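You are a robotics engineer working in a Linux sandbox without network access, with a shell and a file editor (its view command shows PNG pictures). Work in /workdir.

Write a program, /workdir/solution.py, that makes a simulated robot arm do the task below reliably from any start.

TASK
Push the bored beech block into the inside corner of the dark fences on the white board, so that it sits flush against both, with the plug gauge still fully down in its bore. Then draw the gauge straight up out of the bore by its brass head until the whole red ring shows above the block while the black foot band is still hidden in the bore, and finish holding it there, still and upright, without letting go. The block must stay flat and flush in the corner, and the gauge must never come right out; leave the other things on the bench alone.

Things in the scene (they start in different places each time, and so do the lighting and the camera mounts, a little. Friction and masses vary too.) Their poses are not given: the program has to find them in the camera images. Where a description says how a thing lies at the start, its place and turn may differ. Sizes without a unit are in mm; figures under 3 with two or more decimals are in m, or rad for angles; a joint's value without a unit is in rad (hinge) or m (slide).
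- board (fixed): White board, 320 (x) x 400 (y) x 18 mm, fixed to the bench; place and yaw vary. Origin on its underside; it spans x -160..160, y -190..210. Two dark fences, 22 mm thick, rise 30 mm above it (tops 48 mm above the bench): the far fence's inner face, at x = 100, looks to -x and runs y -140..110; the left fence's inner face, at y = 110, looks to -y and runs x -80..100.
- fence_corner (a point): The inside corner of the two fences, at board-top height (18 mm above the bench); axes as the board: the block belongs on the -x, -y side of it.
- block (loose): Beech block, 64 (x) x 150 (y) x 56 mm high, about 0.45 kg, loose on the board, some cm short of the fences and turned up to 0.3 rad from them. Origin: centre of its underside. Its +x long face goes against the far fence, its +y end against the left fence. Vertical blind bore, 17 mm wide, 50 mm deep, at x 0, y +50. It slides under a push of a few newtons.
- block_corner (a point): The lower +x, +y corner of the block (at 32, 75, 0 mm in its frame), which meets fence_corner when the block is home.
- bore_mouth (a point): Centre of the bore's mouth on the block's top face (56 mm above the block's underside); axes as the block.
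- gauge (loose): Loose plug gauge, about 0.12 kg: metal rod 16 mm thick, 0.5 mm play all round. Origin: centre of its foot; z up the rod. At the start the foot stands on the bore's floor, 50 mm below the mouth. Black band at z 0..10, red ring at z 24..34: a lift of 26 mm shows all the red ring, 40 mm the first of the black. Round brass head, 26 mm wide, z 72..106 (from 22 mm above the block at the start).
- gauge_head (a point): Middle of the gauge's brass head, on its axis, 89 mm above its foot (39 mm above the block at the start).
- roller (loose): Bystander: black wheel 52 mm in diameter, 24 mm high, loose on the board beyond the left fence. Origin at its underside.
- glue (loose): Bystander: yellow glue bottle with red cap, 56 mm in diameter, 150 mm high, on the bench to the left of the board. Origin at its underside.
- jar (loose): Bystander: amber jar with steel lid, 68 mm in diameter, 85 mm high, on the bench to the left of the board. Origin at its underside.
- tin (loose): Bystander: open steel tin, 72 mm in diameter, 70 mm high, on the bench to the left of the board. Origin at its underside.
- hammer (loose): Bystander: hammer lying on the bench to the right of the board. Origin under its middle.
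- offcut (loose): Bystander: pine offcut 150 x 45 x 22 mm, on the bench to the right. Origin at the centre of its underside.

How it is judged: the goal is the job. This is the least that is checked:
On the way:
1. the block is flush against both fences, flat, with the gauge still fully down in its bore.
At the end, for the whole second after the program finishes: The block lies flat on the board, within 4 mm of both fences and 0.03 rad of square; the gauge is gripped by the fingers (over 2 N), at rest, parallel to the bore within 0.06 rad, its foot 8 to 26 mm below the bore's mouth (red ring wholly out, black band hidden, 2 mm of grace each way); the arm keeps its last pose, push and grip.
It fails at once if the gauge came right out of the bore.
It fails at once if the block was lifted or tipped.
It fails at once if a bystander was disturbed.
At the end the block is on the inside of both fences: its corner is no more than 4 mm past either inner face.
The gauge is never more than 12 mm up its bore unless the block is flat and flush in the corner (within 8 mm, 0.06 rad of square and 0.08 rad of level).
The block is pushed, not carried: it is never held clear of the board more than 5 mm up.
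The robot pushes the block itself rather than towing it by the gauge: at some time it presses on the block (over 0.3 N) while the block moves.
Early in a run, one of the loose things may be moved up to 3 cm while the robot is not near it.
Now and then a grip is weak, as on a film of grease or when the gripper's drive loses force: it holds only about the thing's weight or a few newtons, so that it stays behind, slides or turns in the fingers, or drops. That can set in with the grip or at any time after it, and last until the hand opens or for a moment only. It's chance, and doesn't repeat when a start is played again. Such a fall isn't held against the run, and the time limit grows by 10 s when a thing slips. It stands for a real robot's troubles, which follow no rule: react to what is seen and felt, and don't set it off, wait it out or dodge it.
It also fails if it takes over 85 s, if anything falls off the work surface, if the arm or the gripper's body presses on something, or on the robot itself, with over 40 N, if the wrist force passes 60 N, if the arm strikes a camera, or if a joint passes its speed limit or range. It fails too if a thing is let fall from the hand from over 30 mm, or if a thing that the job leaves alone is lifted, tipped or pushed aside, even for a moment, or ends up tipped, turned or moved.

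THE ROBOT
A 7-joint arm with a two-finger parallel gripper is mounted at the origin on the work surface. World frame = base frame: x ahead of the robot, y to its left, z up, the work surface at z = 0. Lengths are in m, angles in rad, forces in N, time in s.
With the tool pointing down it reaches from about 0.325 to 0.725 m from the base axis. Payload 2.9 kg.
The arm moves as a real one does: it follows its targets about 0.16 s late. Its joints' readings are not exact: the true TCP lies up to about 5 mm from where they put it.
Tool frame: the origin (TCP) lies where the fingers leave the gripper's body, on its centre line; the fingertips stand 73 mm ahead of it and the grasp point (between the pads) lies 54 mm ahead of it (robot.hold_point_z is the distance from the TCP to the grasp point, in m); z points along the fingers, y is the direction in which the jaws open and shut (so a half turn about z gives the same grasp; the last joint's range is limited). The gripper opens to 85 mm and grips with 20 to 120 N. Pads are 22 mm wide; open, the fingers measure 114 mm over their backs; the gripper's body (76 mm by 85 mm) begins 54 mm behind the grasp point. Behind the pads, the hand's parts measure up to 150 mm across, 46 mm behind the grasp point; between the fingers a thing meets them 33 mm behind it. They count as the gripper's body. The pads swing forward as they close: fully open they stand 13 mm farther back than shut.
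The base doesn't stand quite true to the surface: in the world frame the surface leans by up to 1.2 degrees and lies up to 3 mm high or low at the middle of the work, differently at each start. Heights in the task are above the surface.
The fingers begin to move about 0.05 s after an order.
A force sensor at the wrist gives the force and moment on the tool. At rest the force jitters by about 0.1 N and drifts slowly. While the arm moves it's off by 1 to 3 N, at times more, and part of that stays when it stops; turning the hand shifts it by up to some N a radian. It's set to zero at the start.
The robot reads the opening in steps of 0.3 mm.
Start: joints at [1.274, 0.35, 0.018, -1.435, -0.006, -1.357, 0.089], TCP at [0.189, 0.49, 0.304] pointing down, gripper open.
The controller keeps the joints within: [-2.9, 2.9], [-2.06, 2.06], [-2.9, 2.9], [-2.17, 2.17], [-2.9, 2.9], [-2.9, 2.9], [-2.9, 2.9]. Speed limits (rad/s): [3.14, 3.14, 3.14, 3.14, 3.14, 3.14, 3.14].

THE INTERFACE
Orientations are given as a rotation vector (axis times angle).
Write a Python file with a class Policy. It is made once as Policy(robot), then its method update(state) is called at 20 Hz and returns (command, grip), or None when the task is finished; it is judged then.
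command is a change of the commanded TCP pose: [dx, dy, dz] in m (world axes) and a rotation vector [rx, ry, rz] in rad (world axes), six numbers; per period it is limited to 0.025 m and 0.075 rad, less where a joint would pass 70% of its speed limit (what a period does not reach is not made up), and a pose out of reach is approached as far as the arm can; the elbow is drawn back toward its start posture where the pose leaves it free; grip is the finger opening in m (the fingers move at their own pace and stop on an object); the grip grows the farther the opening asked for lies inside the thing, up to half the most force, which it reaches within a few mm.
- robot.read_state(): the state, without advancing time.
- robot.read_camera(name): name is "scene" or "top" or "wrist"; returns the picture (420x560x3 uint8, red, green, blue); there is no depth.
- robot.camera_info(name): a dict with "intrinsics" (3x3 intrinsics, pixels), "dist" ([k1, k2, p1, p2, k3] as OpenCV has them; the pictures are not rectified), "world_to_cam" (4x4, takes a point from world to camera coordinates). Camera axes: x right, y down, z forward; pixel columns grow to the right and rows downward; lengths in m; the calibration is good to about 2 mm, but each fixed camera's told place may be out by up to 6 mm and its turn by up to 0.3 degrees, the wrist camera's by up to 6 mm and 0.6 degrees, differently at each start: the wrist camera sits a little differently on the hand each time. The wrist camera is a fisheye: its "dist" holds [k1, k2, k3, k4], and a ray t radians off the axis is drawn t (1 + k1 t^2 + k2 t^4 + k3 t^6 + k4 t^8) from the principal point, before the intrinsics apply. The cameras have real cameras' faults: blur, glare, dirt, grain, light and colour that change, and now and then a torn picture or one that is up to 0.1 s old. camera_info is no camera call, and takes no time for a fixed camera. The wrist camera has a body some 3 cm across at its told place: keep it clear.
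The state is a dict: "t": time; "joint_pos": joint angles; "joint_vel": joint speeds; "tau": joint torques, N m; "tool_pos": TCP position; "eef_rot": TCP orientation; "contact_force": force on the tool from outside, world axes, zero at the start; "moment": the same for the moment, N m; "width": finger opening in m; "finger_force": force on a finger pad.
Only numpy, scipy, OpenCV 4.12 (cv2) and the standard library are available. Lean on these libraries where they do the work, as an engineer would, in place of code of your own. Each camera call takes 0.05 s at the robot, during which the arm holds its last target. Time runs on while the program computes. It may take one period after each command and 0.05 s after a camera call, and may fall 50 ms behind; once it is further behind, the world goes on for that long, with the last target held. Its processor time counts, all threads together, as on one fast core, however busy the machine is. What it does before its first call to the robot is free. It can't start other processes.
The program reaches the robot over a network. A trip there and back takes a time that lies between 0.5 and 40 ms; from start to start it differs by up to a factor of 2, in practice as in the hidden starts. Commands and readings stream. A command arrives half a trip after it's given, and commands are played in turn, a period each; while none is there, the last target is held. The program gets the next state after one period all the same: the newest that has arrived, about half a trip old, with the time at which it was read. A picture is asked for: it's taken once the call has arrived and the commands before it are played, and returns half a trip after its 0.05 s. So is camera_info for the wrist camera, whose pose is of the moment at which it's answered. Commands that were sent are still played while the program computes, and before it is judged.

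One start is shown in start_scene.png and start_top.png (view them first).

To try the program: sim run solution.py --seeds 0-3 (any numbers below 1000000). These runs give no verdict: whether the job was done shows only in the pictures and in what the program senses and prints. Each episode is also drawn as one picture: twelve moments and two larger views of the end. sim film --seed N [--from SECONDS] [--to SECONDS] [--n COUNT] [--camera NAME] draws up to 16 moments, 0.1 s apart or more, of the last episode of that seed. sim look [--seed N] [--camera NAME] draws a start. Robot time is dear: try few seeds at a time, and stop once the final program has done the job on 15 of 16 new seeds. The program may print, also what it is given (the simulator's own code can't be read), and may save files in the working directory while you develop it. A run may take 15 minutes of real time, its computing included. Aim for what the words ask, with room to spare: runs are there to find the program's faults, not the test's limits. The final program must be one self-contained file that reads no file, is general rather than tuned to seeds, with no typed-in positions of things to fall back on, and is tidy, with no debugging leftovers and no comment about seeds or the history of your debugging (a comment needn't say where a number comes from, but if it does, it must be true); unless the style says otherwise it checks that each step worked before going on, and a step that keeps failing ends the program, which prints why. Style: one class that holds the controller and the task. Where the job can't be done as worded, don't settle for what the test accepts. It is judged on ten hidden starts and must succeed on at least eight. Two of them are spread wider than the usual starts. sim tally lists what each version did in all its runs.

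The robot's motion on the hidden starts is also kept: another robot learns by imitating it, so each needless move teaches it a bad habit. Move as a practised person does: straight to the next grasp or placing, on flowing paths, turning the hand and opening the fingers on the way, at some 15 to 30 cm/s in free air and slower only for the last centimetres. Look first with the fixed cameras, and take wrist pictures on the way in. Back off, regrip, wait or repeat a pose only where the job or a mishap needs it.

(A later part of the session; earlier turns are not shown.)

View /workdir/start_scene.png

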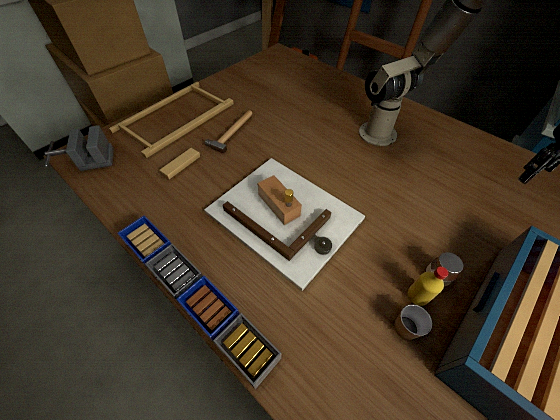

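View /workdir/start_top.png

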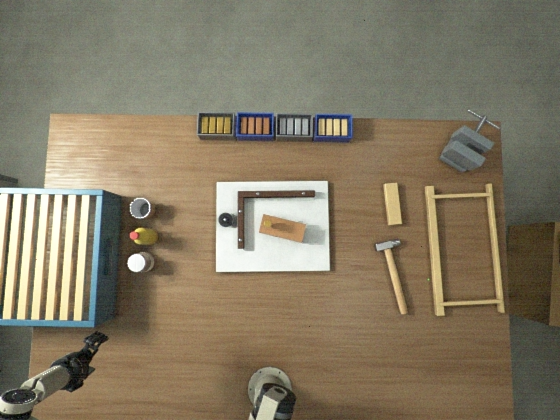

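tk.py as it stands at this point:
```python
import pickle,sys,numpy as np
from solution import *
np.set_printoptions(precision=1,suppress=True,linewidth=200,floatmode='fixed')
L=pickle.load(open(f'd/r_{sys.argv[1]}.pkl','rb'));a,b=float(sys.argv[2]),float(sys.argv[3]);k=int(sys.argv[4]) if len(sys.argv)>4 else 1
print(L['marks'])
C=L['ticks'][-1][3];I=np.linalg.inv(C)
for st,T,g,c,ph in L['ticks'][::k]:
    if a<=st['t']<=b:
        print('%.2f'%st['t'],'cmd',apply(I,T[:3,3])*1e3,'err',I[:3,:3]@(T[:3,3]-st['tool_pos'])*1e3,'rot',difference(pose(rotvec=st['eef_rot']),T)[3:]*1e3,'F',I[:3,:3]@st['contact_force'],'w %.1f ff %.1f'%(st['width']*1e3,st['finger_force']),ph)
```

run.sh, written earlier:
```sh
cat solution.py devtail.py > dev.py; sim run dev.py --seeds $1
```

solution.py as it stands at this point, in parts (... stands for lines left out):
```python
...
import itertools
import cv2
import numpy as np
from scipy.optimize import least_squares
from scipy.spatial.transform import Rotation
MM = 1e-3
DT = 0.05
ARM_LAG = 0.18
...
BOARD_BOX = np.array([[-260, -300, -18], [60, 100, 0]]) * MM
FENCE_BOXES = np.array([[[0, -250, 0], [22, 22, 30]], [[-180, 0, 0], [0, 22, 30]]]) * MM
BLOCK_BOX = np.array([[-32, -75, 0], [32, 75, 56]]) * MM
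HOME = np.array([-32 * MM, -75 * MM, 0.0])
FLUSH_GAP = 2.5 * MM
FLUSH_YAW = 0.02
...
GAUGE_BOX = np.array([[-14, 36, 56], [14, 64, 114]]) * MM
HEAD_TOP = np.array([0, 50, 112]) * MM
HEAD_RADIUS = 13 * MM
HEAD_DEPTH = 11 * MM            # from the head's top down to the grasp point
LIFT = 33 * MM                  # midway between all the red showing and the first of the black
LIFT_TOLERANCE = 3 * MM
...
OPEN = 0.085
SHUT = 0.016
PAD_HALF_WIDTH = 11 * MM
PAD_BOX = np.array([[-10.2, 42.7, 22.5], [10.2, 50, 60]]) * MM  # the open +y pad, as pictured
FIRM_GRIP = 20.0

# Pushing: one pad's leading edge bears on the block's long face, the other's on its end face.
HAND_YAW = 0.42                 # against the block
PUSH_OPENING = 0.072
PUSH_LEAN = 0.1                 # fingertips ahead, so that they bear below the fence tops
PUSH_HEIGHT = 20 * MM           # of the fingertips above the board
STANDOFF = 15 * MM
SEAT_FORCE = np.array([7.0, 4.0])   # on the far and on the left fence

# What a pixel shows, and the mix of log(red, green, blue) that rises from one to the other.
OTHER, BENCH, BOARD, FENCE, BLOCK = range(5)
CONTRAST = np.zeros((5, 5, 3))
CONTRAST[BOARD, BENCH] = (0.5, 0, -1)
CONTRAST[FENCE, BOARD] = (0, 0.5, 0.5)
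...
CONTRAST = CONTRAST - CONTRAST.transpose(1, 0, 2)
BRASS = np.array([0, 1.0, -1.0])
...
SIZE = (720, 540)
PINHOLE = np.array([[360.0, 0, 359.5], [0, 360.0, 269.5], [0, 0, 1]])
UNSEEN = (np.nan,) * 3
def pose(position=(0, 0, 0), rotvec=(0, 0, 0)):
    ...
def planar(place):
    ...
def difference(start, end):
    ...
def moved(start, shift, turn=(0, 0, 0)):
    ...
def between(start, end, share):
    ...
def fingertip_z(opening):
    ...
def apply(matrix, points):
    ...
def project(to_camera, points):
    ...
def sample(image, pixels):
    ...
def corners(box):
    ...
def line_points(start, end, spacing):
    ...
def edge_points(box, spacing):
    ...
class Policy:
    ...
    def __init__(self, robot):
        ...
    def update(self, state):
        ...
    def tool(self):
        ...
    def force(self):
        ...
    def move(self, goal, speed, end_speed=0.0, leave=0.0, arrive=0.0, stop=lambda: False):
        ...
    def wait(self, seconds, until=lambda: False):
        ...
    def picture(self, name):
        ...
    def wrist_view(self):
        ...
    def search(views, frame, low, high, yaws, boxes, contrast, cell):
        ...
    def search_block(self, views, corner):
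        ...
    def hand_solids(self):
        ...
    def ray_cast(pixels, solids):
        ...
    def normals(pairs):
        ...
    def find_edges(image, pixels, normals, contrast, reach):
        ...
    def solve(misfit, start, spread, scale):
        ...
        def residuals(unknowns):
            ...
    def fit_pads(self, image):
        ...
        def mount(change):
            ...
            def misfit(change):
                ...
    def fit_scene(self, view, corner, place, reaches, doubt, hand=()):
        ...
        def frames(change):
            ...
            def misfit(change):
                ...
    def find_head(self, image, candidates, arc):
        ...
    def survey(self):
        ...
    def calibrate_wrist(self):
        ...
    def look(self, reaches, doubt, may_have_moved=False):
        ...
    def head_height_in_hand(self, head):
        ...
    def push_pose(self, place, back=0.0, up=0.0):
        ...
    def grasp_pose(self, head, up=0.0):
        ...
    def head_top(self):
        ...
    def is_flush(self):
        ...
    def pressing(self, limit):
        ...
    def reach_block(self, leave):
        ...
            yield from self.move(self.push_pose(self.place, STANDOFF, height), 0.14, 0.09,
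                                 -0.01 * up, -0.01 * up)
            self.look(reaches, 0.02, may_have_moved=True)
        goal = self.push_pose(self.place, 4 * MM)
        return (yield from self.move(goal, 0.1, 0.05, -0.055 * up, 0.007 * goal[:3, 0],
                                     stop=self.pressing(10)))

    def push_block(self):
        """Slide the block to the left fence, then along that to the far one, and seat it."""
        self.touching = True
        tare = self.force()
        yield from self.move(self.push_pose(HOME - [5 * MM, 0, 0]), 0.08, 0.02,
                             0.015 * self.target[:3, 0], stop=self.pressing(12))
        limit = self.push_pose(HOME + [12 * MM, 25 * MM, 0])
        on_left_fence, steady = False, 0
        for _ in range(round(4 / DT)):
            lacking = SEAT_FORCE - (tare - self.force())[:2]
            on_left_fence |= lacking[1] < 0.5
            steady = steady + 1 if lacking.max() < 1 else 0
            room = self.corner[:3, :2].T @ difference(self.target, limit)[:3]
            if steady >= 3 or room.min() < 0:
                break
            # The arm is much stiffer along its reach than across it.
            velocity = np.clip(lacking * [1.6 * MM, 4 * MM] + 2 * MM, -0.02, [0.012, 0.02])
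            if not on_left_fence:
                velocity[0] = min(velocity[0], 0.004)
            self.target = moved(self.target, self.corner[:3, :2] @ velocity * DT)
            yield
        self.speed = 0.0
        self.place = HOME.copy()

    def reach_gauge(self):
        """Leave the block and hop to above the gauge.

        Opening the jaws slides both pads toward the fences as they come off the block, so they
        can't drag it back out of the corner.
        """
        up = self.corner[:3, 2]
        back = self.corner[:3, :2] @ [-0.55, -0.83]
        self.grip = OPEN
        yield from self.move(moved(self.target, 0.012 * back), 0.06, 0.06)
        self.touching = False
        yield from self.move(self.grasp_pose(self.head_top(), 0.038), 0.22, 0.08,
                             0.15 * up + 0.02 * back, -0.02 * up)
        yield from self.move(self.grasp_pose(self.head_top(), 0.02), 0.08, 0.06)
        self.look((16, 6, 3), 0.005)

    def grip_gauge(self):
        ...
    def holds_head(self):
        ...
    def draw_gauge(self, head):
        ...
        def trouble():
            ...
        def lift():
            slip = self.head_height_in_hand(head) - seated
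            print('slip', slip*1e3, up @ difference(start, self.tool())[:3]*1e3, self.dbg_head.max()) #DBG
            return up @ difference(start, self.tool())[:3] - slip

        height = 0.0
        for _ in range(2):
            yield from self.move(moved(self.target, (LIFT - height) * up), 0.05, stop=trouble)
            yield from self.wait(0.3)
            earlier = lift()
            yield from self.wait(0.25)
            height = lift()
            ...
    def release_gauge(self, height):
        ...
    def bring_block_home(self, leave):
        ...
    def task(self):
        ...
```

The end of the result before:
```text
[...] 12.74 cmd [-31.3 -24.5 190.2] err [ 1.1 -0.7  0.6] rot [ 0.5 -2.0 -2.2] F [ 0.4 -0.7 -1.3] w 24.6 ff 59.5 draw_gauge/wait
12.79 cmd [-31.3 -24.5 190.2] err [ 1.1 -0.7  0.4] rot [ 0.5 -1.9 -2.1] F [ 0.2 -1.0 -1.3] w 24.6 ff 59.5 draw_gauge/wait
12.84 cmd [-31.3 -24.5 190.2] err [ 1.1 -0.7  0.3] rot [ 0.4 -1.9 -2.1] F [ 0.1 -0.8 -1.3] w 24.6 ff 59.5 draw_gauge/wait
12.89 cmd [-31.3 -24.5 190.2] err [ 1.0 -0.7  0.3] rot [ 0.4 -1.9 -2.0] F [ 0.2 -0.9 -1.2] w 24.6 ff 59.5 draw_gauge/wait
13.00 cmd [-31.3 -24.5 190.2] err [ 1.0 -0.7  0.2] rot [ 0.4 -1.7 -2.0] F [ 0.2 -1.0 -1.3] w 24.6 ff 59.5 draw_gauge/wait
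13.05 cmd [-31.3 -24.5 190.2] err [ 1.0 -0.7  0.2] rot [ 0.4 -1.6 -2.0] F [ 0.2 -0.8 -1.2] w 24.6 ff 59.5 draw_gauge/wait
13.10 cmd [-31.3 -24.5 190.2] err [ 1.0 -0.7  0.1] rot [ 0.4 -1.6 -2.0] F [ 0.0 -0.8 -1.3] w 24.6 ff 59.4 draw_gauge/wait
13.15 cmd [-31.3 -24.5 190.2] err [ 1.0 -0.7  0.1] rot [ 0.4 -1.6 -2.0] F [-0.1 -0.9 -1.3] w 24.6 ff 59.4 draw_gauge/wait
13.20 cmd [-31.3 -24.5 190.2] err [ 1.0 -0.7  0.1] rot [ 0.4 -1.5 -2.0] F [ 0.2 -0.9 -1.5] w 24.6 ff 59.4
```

```bash
cd /workdir; python3 - <<'E'
s=open('solution.py').read()
def rep(a,b):
    global s
    assert a in s,a
    s=s.replace(a,b)
rep("SEAT_FORCE = np.array([7.0, 4.0])   # on the far and on the left fence","""SQUARING_FORCE = (7.0, 0.5)     # toward the far and toward the left fence
SEATING_FORCE = (4.5, 7.5)""")
a=s.index("    def push_block(");b=s.index("    def reach_gauge")
s=s[:a]+'''    def press(self, tare, wanted, axis):
        """Push along the board with the `wanted` force until that along `axis` is reached."""
        limit = self.push_pose(HOME + [15 * MM, 30 * MM, 0])
        steady = 0
        for _ in range(round(3 / DT)):
            lacking = wanted - (tare - self.force())[:2]
            steady = steady + 1 if lacking[axis] < 1 else 0
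            room = self.corner[:3, :2].T @ difference(self.target, limit)[:3]
            if steady >= 2 or room.min() < 0:
                return
            # The arm is much stiffer along its reach than across it.
            velocity = lacking * [1.8 * MM, 4.5 * MM]
            velocity[axis] += 3 * MM
            self.target = moved(self.target, self.corner[:3, :2] @ np.clip(velocity, -0.02, 0.03) * DT)
            yield

    def push_block(self):
        """Slide the block to the corner, square it on the far fence, then seat it on the left one.

        In the other order the left fence's friction would hold the block's end off the far fence.
        """
        self.touching = True
        tare = self.force()
        yield from self.move(self.push_pose(HOME - [1.5 * MM, 6 * MM, 0]), 0.08, 0.012,
                             0.015 * self.target[:3, 0], 0.01 * self.corner[:3, 0], self.pressing(12))
        yield from self.press(tare, SQUARING_FORCE, axis=0)
        yield from self.press(tare, SEATING_FORCE, axis=1)
        self.speed = 0.0
        self.place = HOME.copy()

'''+s[b:]
rep("[-0.55, -0.83]","[-0.25, -0.97]")
rep("0.012 * back","0.015 * back")
rep("0.15 * up + 0.02 * back","0.15 * up - 0.02 * self.target[:3, 0]")
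rep("""            yield from self.wait(0.3)
            earlier = lift()
            yield from self.wait(0.25)
""","""            if trouble():
                return False, lift()
            yield from self.wait(0.3)
            earlier = lift()
            yield from self.wait(0.25)
""")
open('solution.py','w').write(s)
E
sh run.sh 4,6,7,8
```

```text
seed 4: ran (21.02 s, 0.25 s of it while the program computed)
  peaks (forces smoothed over 0.04 s; joint_speed as a share of its limit): {'wrist_N': 13.64, 'joint_speed': 0.34}
  printed:
    fit t=0.01 [701.43  -2.4   16.97] [   1.81    0.24 -212.45] blk [ -62.94  -79.61 -176.41] share 0.97 cpu 24
    fit t=0.01 [698.5   -4.99  25.32] [  -3.83    7.97 -205.75] blk [ -64.96  -79.2  -188.84] share 0.70 cpu 28
    fit t=3.27 [707.14  -3.86  20.99] [  -4.48    0.59 -217.51] blk [ -64.64  -80.08 -173.84] share 0.82 cpu 27
    fit t=3.73 [706.74  -3.03  21.77] [  -1.82    9.61 -209.54] blk [ -65.34  -80.43 -181.65] share 1.00 cpu 19
    fit t=9.04 [704.66  -3.33  22.14] [   1.19    3.15 -211.15] blk [ -1.41   0.03 -21.37] share 0.90 cpu 24
    The block isn't home yet; pushing again.
    fit t=10.11 [705.66  -3.91  22.19] [   1.36    7.28 -209.27] blk [ -1.65   0.12 -16.88] share 0.80 cpu 22
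    fit t=10.11 [705.69  -3.92  22.21] [   1.36    7.3  -209.42] blk [ -1.68   0.12 -16.68] share 0.79 cpu 25
    fit t=10.62 [705.27  -3.8   22.61] [  -0.98    7.44 -207.92] blk [ -1.31  -0.1  -18.3 ] share 0.72 cpu 23
    fit t=10.62 [705.35  -3.79  22.63] [  -1.19    6.98 -208.28] blk [ -1.34  -0.15 -18.  ] share 0.71 cpu 31
    fit t=14.78 [704.73  -3.19  22.14] [   0.86    3.23 -210.74] blk [ -0.96   0.26 -14.78] share 0.93 cpu 23
    fit t=15.45 [705.21  -3.24  21.53] [   0.3     4.35 -209.74] blk [ -0.95  -0.06 -14.32] share 0.91 cpu 15
    head [ 3.14 -1.02 43.2 ] [ 1.64 -0.77 43.2 ] 0.21723781313214982
    slip 0.40167364016736873 0.5068531307885255 0.24079294431777226
    The gauge slipped or the grip is weak; gripping again.
    fit t=17.23 [704.88  -3.04  21.34] [  -3.72    2.69 -210.06] blk [-0.55  0.4   0.43] share 0.82 cpu 12
    head [-0.59 -1.92 43.62] [-1.59 -1.92 43.62] 0.2166824567885626
    slip 0.0 32.4617786723198 0.2361055782863072
    slip 0.0 32.68383943055377 0.23517985570998418
    fit t=19.73 [705.21  -3.19  21.46] [  -0.78    4.72 -209.66] blk [-1.22 -0.06 -4.72] share 0.79 cpu 10
    Done: the block is home and the gauge is held 33 mm up.
    log 466097
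seed 6: ran (12.64 s, 0.13 s of it while the program computed)
  peaks (forces smoothed over 0.04 s; joint_speed as a share of its limit): {'wrist_N': 15.27, 'joint_speed': 0.26}
  printed:
    fit t=0.01 [626.72 126.91  22.74] [  0.15   2.28 -62.18] blk [-48.21 -65.74 -90.61] share 1.00 cpu 20
    fit t=0.01 [630.9  128.44  19.67] [  2.5    6.71 -56.98] blk [-49.52 -65.73 -99.47] share 1.00 cpu 20
    fit t=2.92 [630.4  129.73  22.69] [  5.17   1.94 -66.01] blk [-48.39 -65.39 -94.81] share 0.81 cpu 20
    fit t=3.38 [630.19 129.81  21.13] [  2.18   7.33 -65.96] blk [-48.33 -65.7  -92.17] share 0.79 cpu 21
    fit t=8.39 [628.75 130.26  22.1 ] [  7.13   6.7  -66.29] blk [ -1.26  -0.54 -15.39] share 0.88 cpu 24
    fit t=9.00 [629.18 130.3   21.94] [  5.08   7.38 -65.15] blk [ -1.12  -0.6  -14.2 ] share 0.89 cpu 19
    head [ 3.46 -1.74 43.14] [ 1.96 -2.24 43.14] 0.18603629157656715
    slip 0.0 33.59302223032615 0.17865673700968424
    slip 0.0 33.813161669318596 0.1802909260704404
    fit t=11.34 [629.01 130.66  21.24] [  5.73   6.37 -65.32] blk [ -1.53  -0.98 -12.86] share 0.84 cpu 13
    Done: the block is home and the gauge is held 34 mm up.
    log 464743
seed 7: ran (19.12 s, 0.27 s of it while the program computed)
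  peaks (forces smoothed over 0.04 s; joint_speed as a share of its limit): {'wrist_N': 24.69, 'joint_speed': 0.36}
  printed:
    fit t=0.01 [664.21 199.28  18.82] [   0.76    1.27 -135.35] blk [-78.02 -52.17 178.34] share 0.95 cpu 24
    fit t=0.01 [655.69 203.41  19.46] [   7.02    1.96 -139.34] blk [-78.42 -52.61 185.67] share 0.99 cpu 24
    fit t=2.69 [664.04 203.11  23.85] [   9.29   -3.36 -135.7 ] blk [-77.62 -52.71 178.96] share 0.87 cpu 23
    fit t=3.15 [663.81 203.27  23.68] [   8.29   -4.98 -134.66] blk [-77.43 -52.55 178.7 ] share 0.88 cpu 18
    fit t=8.56 [662.81 202.64  24.37] [  13.51   -1.54 -135.12] blk [ -2.01  -0.79 -33.29] share 0.85 cpu 22
    The block isn't home yet; pushing again.
    fit t=9.62 [664.19 202.47  24.77] [  11.48   -1.06 -136.77] blk [ -2.49  -0.99 -20.92] share 0.89 cpu 20
    fit t=9.62 [664.19 202.45  24.81] [  11.7    -1.16 -136.74] blk [ -2.49  -0.96 -20.91] share 0.89 cpu 28
    fit t=10.14 [663.94 203.42  24.22] [  10.9    -1.35 -135.91] blk [ -2.08  -1.54 -22.24] share 0.74 cpu 23
    fit t=10.14 [663.95 203.42  24.22] [  10.87   -1.49 -135.95] blk [ -2.07  -1.55 -22.16] share 0.74 cpu 30
    fit t=14.72 [663.   202.47  25.18] [   8.57    0.2  -134.89] blk [-0.11  0.25  3.46] share 0.86 cpu 28
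    fit t=15.33 [663.29 203.1   24.28] [   5.52   -2.21 -135.24] blk [-0.22 -0.3  -0.27] share 0.93 cpu 18
    head [ 2.47 -3.71 43.47] [ 1.47 -4.46 43.47] 0.18401531946091426
    slip 0.20083682008368436 33.29389724290096 0.1725298109508696
    slip 0.20083682008368436 33.53502909148027 0.17053372519356863
    fit t=17.82 [663.18 202.99  23.42] [  13.22   -3.09 -134.88] blk [-0.19 -0.62 -6.87] share 0.84 cpu 14
    Done: the block is home and the gauge is held 33 mm up.
    log 465483
seed 8: ran (12.8 s, 0.15 s of it while the program computed)
  peaks (forces smoothed over 0.04 s; joint_speed as a share of its limit): {'wrist_N': 14.96, 'joint_speed': 0.26}
  printed:
    fit t=0.01 [618.6  186.62  16.54] [  0.78   0.56 142.97] blk [-52.61 -79.14 -66.23] share 0.95 cpu 19
    fit t=0.01 [623.15 187.4   13.82] [  4.37   3.1  139.01] blk [-53.86 -78.15 -73.08] share 0.98 cpu 24
    fit t=2.93 [623.36 193.22  19.52] [ -0.15   3.53 140.61] blk [-53.9  -78.73 -73.2 ] share 0.81 cpu 26
    fit t=3.34 [624.4  193.    17.55] [ -1.17  -5.24 137.89] blk [-53.46 -77.09 -68.83] share 0.83 cpu 25
    fit t=8.55 [621.4  193.72  19.5 ] [  1.11  -0.17 139.63] blk [ -0.79  -0.25 -12.22] share 0.83 cpu 22
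    fit t=9.16 [621.75 193.69  19.34] [  0.97  -0.26 140.43] blk [ -0.62  -0.08 -10.97] share 0.81 cpu 10
    head [ 3.61 -2.71 43.09] [ 2.11 -2.46 43.09] 0.18950382868448892
    slip 0.0 33.72670656494247 0.18563944952828543
    slip 0.0 33.93476099063518 0.18539172127133324
    fit t=11.50 [621.65 193.74  18.77] [  0.8    0.54 140.6 ] blk [ -0.84  -0.3  -12.72] share 0.84 cpu 12
    Done: the block is home and the gauge is held 34 mm up.
    log 464879
seed 4 drawn, picture: /workdir/pics/film_24_4.png
seed 6 drawn, picture: /workdir/pics/film_24_6.png
seed 7 drawn, picture: /workdir/pics/film_24_7.png
seed 8 drawn, picture: /workdir/pics/film_24_8.png
4 run
```

```bash
cd /workdir; python3 tk.py 465483 5.1 7.6 1 | cut -c1-150; python3 tk.py 464743 5.0 7.4 1 | cut -c1-150;  python3 tk.py 466097 15.9 16.6 1 | cut -c1-150
```

```text
[]
5.10 cmd [ -64.8 -129.2   83.0] err [5.2 0.4 0.4] rot [ 0.3  0.4 -1.8] F [-1.1 -0.0  1.1] w 72.1 ff 0.5 bring_block_home/push_block/press
5.15 cmd [ -64.1 -129.3   83.0] err [ 4.2 -0.3  0.4] rot [ 0.3  0.4 -1.3] F [-0.7 -0.8  0.9] w 72.1 ff 0.5 bring_block_home/push_block/press
5.20 cmd [ -63.6 -129.2   83.0] err [ 3.7 -0.6  0.5] rot [ 0.1 -0.4 -0.9] F [-2.5 -0.3  2.0] w 72.1 ff 1.2 bring_block_home/push_block/press
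5.25 cmd [ -63.1 -129.1   83.0] err [ 3.4 -0.8  0.6] rot [-0.1 -1.5 -0.5] F [-3.3 -0.3  2.5] w 72.1 ff 1.8 bring_block_home/push_block/press
5.30 cmd [ -62.7 -129.0   83.0] err [ 3.2 -0.9  0.7] rot [-0.3 -2.0 -0.1] F [-4.3 -0.1  2.0] w 72.1 ff 2.0 bring_block_home/push_block/press
5.35 cmd [ -62.4 -128.8   83.0] err [ 2.8 -0.8  0.8] rot [-0.4 -2.2  0.1] F [-4.3  0.0  1.6] w 72.1 ff 2.1 bring_block_home/push_block/press
5.40 cmd [ -62.0 -128.6   83.0] err [ 2.6 -0.6  0.9] rot [-0.3 -2.1  0.4] F [-4.3  0.5  1.4] w 72.1 ff 2.2 bring_block_home/push_block/press
5.45 cmd [ -61.6 -128.2   83.0] err [ 2.3 -0.2  0.9] rot [-0.2 -2.0  0.7] F [-4.3  1.0  1.3] w 72.1 ff 2.3 bring_block_home/push_block/press
5.50 cmd [ -61.4 -127.9   83.0] err [2.2 0.2 0.9] rot [-0.2 -2.7  0.6] F [-6.1  0.9  2.2] w 72.1 ff 3.1 bring_block_home/push_block/press
5.55 cmd [ -61.7 -126.4   83.0] err [1.8 1.6 0.9] rot [ 0.1 -3.7  0.5] F [-7.3  0.6  3.3] w 72.1 ff 3.9 bring_block_home/push_block/press
5.60 cmd [ -62.0 -124.9   83.0] err [1.4 3.1 0.9] rot [ 0.3 -4.6  0.5] F [-8.5  0.3  4.1] w 72.1 ff 4.5 bring_block_home/push_block/press
5.65 cmd [ -62.5 -123.4   83.0] err [0.9 4.5 0.9] rot [ 0.8 -5.4  0.8] F [-9.3 -0.8  5.2] w 72.1 ff 4.9 bring_block_home/push_block/press
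5.70 cmd [ -62.9 -122.0   83.0] err [0.4 5.8 0.9] rot [ 1.8 -6.0  1.3] F [-9.4 -2.1  5.9] w 72.1 ff 5.4 bring_block_home/push_block/press
5.75 cmd [ -63.4 -120.9   82.9] err [-0.1  6.7  0.9] rot [ 3.1 -6.4  1.9] F [-9.9 -3.5  7.3] w 72.1 ff 6.0 bring_block_home/push_block/press
5.80 cmd [ -64.0 -120.0   82.9] err [-0.7  7.4  1.0] rot [ 4.2 -6.8  2.8] F [-10.5  -4.6   8.2] w 72.1 ff 6.6 bring_block_home/push_block/press
5.85 cmd [ -64.6 -119.2   82.9] err [-1.4  8.2  1.0] rot [ 4.7 -7.2  3.9] F [-11.7  -4.6  10.2] w 72.1 ff 7.2 bring_block_home/push_block/press
5.90 cmd [ -65.4 -118.5   82.9] err [-2.2  8.9  1.0] rot [ 5.0 -7.7  4.9] F [-12.9  -4.8  12.1] w 72.1 ff 7.9 bring_block_home/push_block/press
5.95 cmd [ -66.3 -117.8   82.9] err [-3.1  9.5  1.0] rot [ 5.5 -8.0  5.8] F [-14.4  -5.5  13.9] w 72.1 ff 8.7 bring_block_home/push_block/press
6.00 cmd [ -67.3 -117.3   82.9] err [-4.1  9.9  1.0] rot [ 5.9 -8.4  6.7] F [-15.5  -6.0  15.8] w 72.1 ff 9.4 bring_block_home/push_block/press
6.05 cmd [ -68.3 -116.9   82.9] err [-5.2 10.3  1.0] rot [ 6.3 -8.7  7.4] F [-17.1  -6.4  17.8] w 72.1 ff 10.2 bring_block_home/push_block/press
6.10 cmd [ -69.3 -116.4   82.9] err [-6.1 10.7  1.2] rot [ 6.7 -8.7  8.4] F [-15.1  -5.9  17.1] w 72.1 ff 10.3 bring_block_home/push_block/press
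6.15 cmd [ -69.7 -115.6   82.9] err [-6.4 11.5  1.1] rot [ 7.2 -8.3  9.3] F [-9.5 -4.7 13.0] w 72.1 ff 8.6 bring_block_home/push_block/press
6.20 cmd [ -70.0 -114.8   82.9] err [-6.5 12.3  1.1] rot [ 7.3 -7.2 10.6] F [-7.6 -4.6 11.2] w 72.1 ff 7.6 bring_block_home/push_block/press
6.25 cmd [ -70.2 -113.7   82.9] err [-6.4 12.8  1.2] rot [ 7.7 -5.5 11.1] F [-5.9 -3.5  8.9] w 72.1 ff 6.3 bring_block_home/push_block/press
6.30 cmd [ -70.2 -112.6   82.9] err [-6.3 12.7  1.2] rot [ 6.9 -3.9 11.9] F [-4.8 -3.6  8.3] w 72.1 ff 5.1 bring_block_home/push_block/press
6.35 cmd [ -70.1 -111.4   82.9] err [-5.8 12.6  1.5] rot [ 5.3 -2.9 14.0] F [-2.7 -2.8  6.4] w 72.1 ff 3.4 bring_block_home/push_block/press
6.40 cmd [ -69.8 -110.0   82.9] err [-5.5 12.9  1.7] rot [ 4.9 -2.3 14.5] F [-1.7 -2.2  4.5] w 72.1 ff 2.5 bring_block_home/push_block/press
6.45 cmd [ -69.6 -108.9   82.9] err [-5.2 13.6  1.8] rot [ 6.9 -2.1 14.1] F [-1.7 -3.5  4.9] w 72.1 ff 2.9 bring_block_home/push_block/press
6.50 cmd [ -69.3 -108.2   82.9] err [-4.8 14.2  1.8] rot [10.8 -1.5 13.3] F [-0.7 -5.0  2.4] w 72.1 ff 3.0 bring_block_home/push_block/press
6.55 cmd [ -68.9 -107.4   82.9] err [-4.1 14.8  1.7] rot [11.8 -1.1 15.5] F [ 0.3 -4.9  0.0] w 72.1 ff 3.2 bring_block_home/push_block/press
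6.60 cmd [ -68.5 -107.0   82.9] err [-3.3 15.1  1.7] rot [12.4 -1.5 19.6] F [-0.2 -6.4 -0.7] w 72.1 ff 4.0 bring_block_home/push_block/press
6.65 cmd [ -68.0 -107.2   82.9] err [-2.9 14.8  1.6] rot [13.7 -1.4 20.5] F [ 0.6 -9.0  0.1] w 72.1 ff 5.5 bring_block_home/push_block/press
6.70 cmd [ -68.1 -107.5   82.9] err [-3.0 14.3  1.6] rot [14.7 -1.4 20.8] F [ -0.1 -10.4   0.2] w 72.1 ff 6.1 bring_block_home/reach_gauge/move
6.75 cmd [ -68.3 -108.2   82.9] err [-3.3 13.5  1.6] rot [15.7 -1.4 20.6] F [ -0.2 -11.5   0.2] w 72.1 ff 6.8 bring_block_home/reach_gauge/move
6.80 cmd [ -68.6 -109.3   82.9] err [-3.3 10.3  1.9] rot [12.7 -1.4 27.2] F [ 2.2 -6.4 -1.8] w 76.8 ff 2.7 bring_block_home/reach_gauge/move
6.85 cmd [ -69.0 -110.8   82.9] err [-3.0  6.1  2.4] rot [ 9.3 -2.6 24.9] F [ 1.0 -5.0 -2.0] w 83.2 ff 2.0 bring_block_home/reach_gauge/move
6.90 cmd [ -69.4 -112.6   82.9] err [-3.0  3.3  2.7] rot [ 9.5 -3.5 22.7] F [-0.7 -7.6 -2.6] w 85.0 ff 4.0 bring_block_home/reach_gauge/move
6.95 cmd [ -70.0 -114.8   82.9] err [-3.7  1.3  2.5] rot [ 8.2 -3.2 24.0] F [-1.3 -5.3 -2.5] w 85.0 ff 2.4 bring_block_home/reach_gauge/move
7.00 cmd [ -70.7 -117.3   82.9] err [-4.2 -1.2  2.3] rot [ 7.8 -3.1 22.8] F [ 0.1 -5.1 -2.0] w 85.0 ff 2.3 bring_block_home/reach_gauge/move
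7.05 cmd [ -71.4 -120.2   82.9] err [-4.6 -4.0  2.2] rot [ 7.6 -2.8 18.1] F [ 0.4 -5.1 -2.0] w 85.0 ff 2.6 bring_block_home/reach_gauge/move
7.10 cmd [ -71.8 -121.7   82.9] err [-4.3 -5.1  2.1] rot [ 6.1 -2.2 13.7] F [ 0.8 -4.4 -2.0] w 85.0 ff 2.1 bring_block_home/reach_gauge/move
7.15 cmd [ -72.3 -121.9   87.3] err [-3.8 -4.9  6.2] rot [ 4.3 -1.5  9.4] F [ 0.6 -4.8 -1.8] w 85.0 ff 2.2 bring_block_home/reach_gauge/move
7.20 cmd [ -72.9 -122.0   93.0] err [-3.4 -4.6 11.7] rot [ 1.6 -0.5  6.7] F [ 0.8 -3.6 -2.0] w 85.0 ff 1.6 bring_block_home/reach_gauge/move
7.25 cmd [ -73.6 -122.0  100.1] err [-2.8 -4.1 18.2] rot [-3.9  0.3  8.6] F [-1.1 -2.9 -1.8] w 85.0 ff 0.7 bring_block_home/reach_gauge/move
7.30 cmd [ -74.4 -121.8  108.5] err [-3.4 -3.7 24.3] rot [-6.2  6.6  6.8] F [ 1.2 -1.9 -2.0] w 85.0 ff 1.0 bring_block_home/reach_gauge/move
7.35 cmd [ -75.0 -121.2  118.4] err [-3.3 -2.8 29.9] rot [-8.6 11.8  5.4] F [ 1.1 -0.0 -1.2] w 85.0 ff 0.2 bring_block_home/reach_gauge/move
7.40 cmd [ -75.4 -119.9  129.3] err [-2.0 -1.0 35.3] rot [-9.3 16.1  3.0] F [ 0.5  0.0 -1.1] w 85.0 ff 0.0 bring_block_home/reach_gauge/move
7.45 cmd [ -75.3 -117.9  140.1] err [ 0.4  1.5 40.0] rot [-9.4 18.0  0.2] F [-0.8 -0.8 -1.2] w 85.0 ff 0.0 bring_block_home/reach_gauge/move
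7.50 cmd [ -74.9 -115.1  150.7] err [ 2.1  4.0 42.7] rot [-10.5  21.7  -0.9] F [-0.8 -0.5 -1.0] w 85.0 ff 0.0 bring_block_home/reach_gauge/move
7.55 cmd [ -73.9 -111.4  161.0] err [ 3.5  6.8 43.4] rot [-11.6  26.4  -1.7] F [-0.4 -0.7 -0.2] w 85.0 ff 0.0 bring_block_home/reach_gauge/move
7.60 cmd [ -72.4 -106.7  170.9] err [ 5.0 10.0 43.0] rot [-12.5  30.1  -2.2] F [0.2 0.7 0.3] w 85.0 ff 0.0 bring_block_home/reach_gauge/move
[]
5.03 cmd [ -68.3 -131.6   82.7] err [ 7.8  8.4 -0.4] rot [-1.6  1.1  5.9] F [-0.5 -0.9  1.5] w 72.1 ff 0.6 bring_block_home/push_block/move
5.08 cmd [ -66.8 -130.9   82.7] err [ 7.0  6.6 -0.4] rot [-1.6  1.2  4.2] F [-0.4 -1.2  1.2] w 72.1 ff 0.6 bring_block_home/push_block/move
5.13 cmd [ -65.4 -130.6   82.7] err [ 6.3  4.7 -0.3] rot [-1.6  1.2  2.9] F [-0.2 -1.1  1.2] w 72.1 ff 0.6 bring_block_home/push_block/move
5.18 cmd [ -64.7 -130.6   82.7] err [ 5.1  3.0 -0.3] rot [-1.5  1.3  0.6] F [-1.1 -1.3  1.4] w 72.1 ff 0.6 bring_block_home/push_block/press
5.23 cmd [ -64.0 -130.6   82.7] err [ 4.0  1.7 -0.2] rot [-1.0  1.3 -2.7] F [-1.0 -1.2  1.5] w 72.1 ff 0.7 bring_block_home/push_block/press
5.28 cmd [ -63.5 -130.6   82.7] err [ 3.4  0.4 -0.2] rot [-1.1  0.6 -2.2] F [-2.1 -1.2  2.6] w 72.1 ff 1.3 bring_block_home/push_block/press
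5.33 cmd [ -63.0 -130.5   82.7] err [ 3.1 -0.5  0.0] rot [-1.8 -0.8  2.5] F [-3.1 -1.0  2.3] w 72.1 ff 1.5 bring_block_home/push_block/press
5.38 cmd [ -62.5 -130.5   82.7] err [ 2.8 -0.9  0.2] rot [-1.9 -1.5  1.8] F [-3.7 -1.0  3.1] w 72.1 ff 2.0 bring_block_home/push_block/press
5.43 cmd [ -62.2 -130.4   82.7] err [ 2.7 -1.0  0.3] rot [-2.0 -2.4  1.4] F [-5.0 -0.7  3.8] w 72.1 ff 2.7 bring_block_home/push_block/press
5.48 cmd [ -61.9 -130.2   82.7] err [ 2.4 -1.0  0.4] rot [-2.3 -2.8  1.2] F [-5.4 -0.4  4.1] w 72.1 ff 3.0 bring_block_home/push_block/press
5.53 cmd [ -61.6 -130.1   82.7] err [ 2.2 -1.2  0.5] rot [-2.3 -2.9  1.1] F [-5.5 -0.6  3.4] w 72.1 ff 2.8 bring_block_home/push_block/press
5.58 cmd [ -61.3 -130.1   82.7] err [ 2.1 -1.5  0.6] rot [-2.1 -3.2  0.7] F [-5.6 -1.3  3.7] w 72.1 ff 3.2 bring_block_home/push_block/press
5.63 cmd [ -61.1 -130.0   82.7] err [ 2.2 -1.4  0.6] rot [-2.0 -4.0  0.6] F [-6.6 -0.8  4.6] w 72.1 ff 3.6 bring_block_home/push_block/press
5.68 cmd [ -61.4 -128.5   82.7] err [1.8 0.1 0.6] rot [-2.0 -4.8  0.5] F [-7.7 -1.1  5.5] w 72.1 ff 4.1 bring_block_home/push_block/press
5.73 cmd [ -61.8 -127.0   82.7] err [1.3 1.6 0.6] rot [-1.9 -5.4 -0.0] F [-8.5 -1.1  6.0] w 72.1 ff 4.5 bring_block_home/push_block/press
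5.78 cmd [ -62.2 -125.5   82.7] err [0.9 3.1 0.6] rot [-1.6 -5.9  0.1] F [-9.1 -1.4  7.0] w 72.1 ff 4.8 bring_block_home/push_block/press
5.83 cmd [ -62.7 -124.0   82.7] err [0.3 4.5 0.7] rot [-1.2 -6.2 -0.5] F [-9.8 -1.7  8.2] w 72.1 ff 5.2 bring_block_home/push_block/press
5.88 cmd [ -63.2 -122.5   82.6] err [-0.3  6.0  0.7] rot [-0.7 -6.4 -1.2] F [-10.3  -2.3   8.9] w 72.1 ff 5.7 bring_block_home/push_block/press
5.93 cmd [ -63.8 -121.3   82.6] err [-0.9  7.1  0.7] rot [ 0.3 -6.8 -0.5] F [-11.3  -3.5  10.0] w 72.1 ff 6.5 bring_block_home/push_block/press
5.98 cmd [ -64.5 -120.1   82.6] err [-1.6  8.2  0.7] rot [ 1.3 -6.9 -0.3] F [-11.5  -3.6   9.5] w 72.1 ff 6.6 bring_block_home/push_block/press
6.03 cmd [ -65.1 -118.9   82.6] err [-2.2  9.3  0.6] rot [ 2.5 -7.0 -0.1] F [-11.5  -3.6   8.6] w 72.1 ff 6.6 bring_block_home/push_block/press
6.08 cmd [ -65.7 -117.9   82.6] err [-2.7 10.3  0.6] rot [ 3.9 -7.1 -0.1] F [-10.7  -4.2   7.0] w 72.1 ff 6.3 bring_block_home/push_block/press
6.13 cmd [ -65.9 -116.8   82.6] err [-2.9 11.3  0.7] rot [ 5.3 -7.0  0.0] F [-7.3 -3.9  6.0] w 72.1 ff 5.3 bring_block_home/push_block/press
6.18 cmd [ -66.1 -115.6   82.6] err [-2.9 11.8  0.8] rot [ 6.3 -6.7 -0.0] F [-6.1 -3.9  6.7] w 72.1 ff 4.8 bring_block_home/push_block/press
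6.23 cmd [ -66.2 -114.4   82.6] err [-3.0 12.2  1.0] rot [ 8.0 -6.2 -1.0] F [-5.7 -3.4  7.6] w 72.1 ff 4.4 bring_block_home/push_block/press
6.28 cmd [ -66.2 -113.2   82.6] err [-3.0 12.6  1.0] rot [ 9.8 -5.8 -1.2] F [-5.0 -3.6  7.4] w 72.1 ff 4.2 bring_block_home/push_block/press
6.33 cmd [ -66.2 -112.0   82.6] err [-2.9 12.7  1.0] rot [10.2 -5.2 -1.5] F [-4.5 -3.3  6.3] w 72.1 ff 3.9 bring_block_home/push_block/press
6.38 cmd [ -66.2 -110.8   82.6] err [-2.9 12.9  1.0] rot [11.6 -5.0 -1.3] F [-4.4 -3.7  5.2] w 72.1 ff 3.9 bring_block_home/push_block/press
6.43 cmd [ -66.2 -110.1   82.6] err [-2.8 13.5  1.0] rot [13.1 -4.9 -0.4] F [-3.9 -5.6  5.2] w 72.1 ff 4.6 bring_block_home/push_block/press
6.48 cmd [ -66.1 -109.7   82.6] err [-2.7 13.7  1.0] rot [14.4 -4.9  0.2] F [-3.5 -7.4  4.8] w 72.1 ff 5.4 bring_block_home/push_block/press
6.53 cmd [ -66.2 -110.1   82.6] err [-2.8 13.2  1.1] rot [15.4 -4.9  0.8] F [-3.4 -8.4  4.5] w 72.1 ff 5.9 bring_block_home/reach_gauge/move
6.58 cmd [ -66.4 -110.8   82.6] err [-3.0 12.4  1.1] rot [16.3 -5.1  1.1] F [-3.3 -9.2  4.5] w 72.1 ff 6.4 bring_block_home/reach_gauge/move
6.63 cmd [ -66.7 -111.9   82.6] err [-3.3  9.2  1.7] rot [12.0 -4.9 13.5] F [-0.6 -4.6 -2.7] w 76.8 ff 1.9 bring_block_home/reach_gauge/move
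6.68 cmd [ -67.0 -113.4   82.6] err [-2.8  4.9  2.6] rot [ 8.7 -7.3 12.1] F [-3.2 -5.2 -2.3] w 83.2 ff 2.6 bring_block_home/reach_gauge/move
6.73 cmd [ -67.5 -115.2   82.6] err [-2.8  2.3  3.1] rot [ 7.2 -8.1 11.7] F [-1.6 -5.2 -2.3] w 85.0 ff 2.6 bring_block_home/reach_gauge/move
6.78 cmd [ -68.1 -117.4   82.6] err [-3.4  0.1  3.0] rot [ 7.3 -7.7 11.2] F [-1.6 -4.4 -1.7] w 85.0 ff 2.3 bring_block_home/reach_gauge/move
6.83 cmd [ -68.7 -119.9   82.6] err [-3.8 -2.4  3.0] rot [ 6.9 -6.5  9.2] F [-0.6 -4.8 -2.2] w 85.0 ff 2.3 bring_block_home/reach_gauge/move
6.88 cmd [ -69.5 -122.8   82.7] err [-4.4 -5.1  2.6] rot [ 5.8 -4.5  6.6] F [-0.1 -4.4 -1.8] w 85.0 ff 2.1 bring_block_home/reach_gauge/move
6.93 cmd [ -69.8 -124.3   82.7] err [-4.4 -6.3  2.0] rot [ 4.2 -2.4  3.7] F [ 0.5 -4.1 -1.2] w 85.0 ff 2.0 bring_block_home/reach_gauge/move
6.98 cmd [ -70.4 -124.5   87.0] err [-4.4 -6.3  5.8] rot [ 2.4 -0.8  0.2] F [ 0.8 -4.0 -1.6] w 85.0 ff 1.9 bring_block_home/reach_gauge/move
7.03 cmd [ -71.0 -124.6   92.7] err [-4.3 -6.1 11.2] rot [ 0.1  0.8 -2.5] F [ 0.9 -2.9 -1.7] w 85.0 ff 1.5 bring_block_home/reach_gauge/move
7.08 cmd [ -71.7 -124.6   99.8] err [-4.0 -5.4 17.6] rot [-4.5  2.8 -0.4] F [-0.7 -0.7 -0.7] w 85.0 ff 0.2 bring_block_home/reach_gauge/move
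7.13 cmd [ -72.4 -124.4  108.3] err [-4.8 -4.6 23.4] rot [-6.5  9.3 -0.8] F [0.6 0.3 0.6] w 85.0 ff 0.0 bring_block_home/reach_gauge/move
7.18 cmd [ -73.0 -123.8  118.1] err [-4.3 -3.4 29.0] rot [-9.0 13.4 -0.4] F [ 0.8 -0.0  0.2] w 85.0 ff 0.0 bring_block_home/reach_gauge/move
7.23 cmd [ -73.3 -122.5  129.0] err [-2.6 -1.6 35.0] rot [-11.9  16.1  -0.3] F [ 0.0  0.2 -0.0] w 85.0 ff 0.0 bring_block_home/reach_gauge/move
7.28 cmd [ -73.3 -120.4  139.8] err [ 0.1  1.1 39.9] rot [-13.5  17.2  -0.1] F [-0.4 -0.6  0.1] w 85.0 ff 0.0 bring_block_home/reach_gauge/move
7.33 cmd [ -72.9 -117.6  150.5] err [ 1.7  4.2 42.7] rot [-15.2  20.7   0.7] F [-0.4  0.1  0.8] w 85.0 ff 0.0 bring_block_home/reach_gauge/move
7.38 cmd [ -71.9 -113.9  160.8] err [ 3.0  8.0 43.4] rot [-16.3  25.2   1.9] F [ 0.0 -0.0  0.8] w 85.0 ff 0.0 bring_block_home/reach_gauge/move
[]
15.90 cmd [-31.6 -24.9 154.9] err [ 0.8 -1.2  0.4] rot [-1.4 -1.8 -0.8] F [-0.0  0.7  0.5] w 29.2 ff 1.2 grip_gauge/wait
15.95 cmd [-31.6 -24.9 154.9] err [ 0.5 -0.9 -0.0] rot [-1.4 -1.4 -1.2] F [ 0.4 -0.9 -1.2] w 24.6 ff 60.1 grip_gauge/wait
16.00 cmd [-31.6 -24.9 154.9] err [ 0.5 -1.0  0.0] rot [-1.1 -1.5 -1.4] F [ 0.8 -1.5 -1.3] w 24.6 ff 60.2 grip_gauge/wait
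16.05 cmd [-31.6 -24.9 155.3] err [ 0.7 -1.1  0.3] rot [-1.4 -2.3 -1.4] F [ 0.1 -0.8 -1.2] w 24.6 ff 60.1 draw_gauge/move
16.16 cmd [-31.6 -24.9 156.1] err [ 0.5 -0.8  0.9] rot [-1.2 -2.1 -1.4] F [ 0.6 -1.8 -1.5] w 24.6 ff 59.5 draw_gauge/move
16.21 cmd [-31.6 -24.9 157.2] err [ 0.4 -0.8  2.0] rot [-1.4 -1.9 -1.3] F [ 0.1 -1.5 -1.6] w 25.2 ff 21.1 draw_gauge/move
16.26 cmd [-31.6 -24.9 157.1] err [ 0.3 -1.0  1.6] rot [-1.6 -1.6 -1.4] F [ 0.9 -1.8 -1.4] w 25.5 ff 16.9 release_gauge/move
16.38 cmd [-31.6 -24.9 157.1] err [ 0.1 -1.0  0.9] rot [-2.0 -2.0 -1.3] F [ 0.6 -1.8 -1.3] w 25.5 ff 15.9 release_gauge/wait
16.43 cmd [-31.6 -24.9 157.1] err [ 0.1 -1.0  0.8] rot [-2.1 -2.1 -1.3] F [ 0.6 -1.8 -1.2] w 25.5 ff 15.8 release_gauge/wait
16.48 cmd [-31.6 -24.9 157.1] err [ 0.1 -1.0  0.7] rot [-2.2 -2.1 -1.2] F [ 0.7 -1.8 -1.1] w 25.5 ff 15.8 release_gauge/wait
16.52 cmd [-31.6 -24.9 157.1] err [ 0.1 -1.0  0.6] rot [-2.2 -2.2 -1.2] F [ 0.7 -1.8 -1.1] w 25.5 ff 15.8 release_gauge/wait
16.57 cmd [-31.6 -24.9 157.1] err [ 0.1 -1.0  0.6] rot [-2.3 -2.2 -1.0] F [ 0.9 -1.8 -1.2] w 25.5 ff 15.8 release_gauge/wait
```

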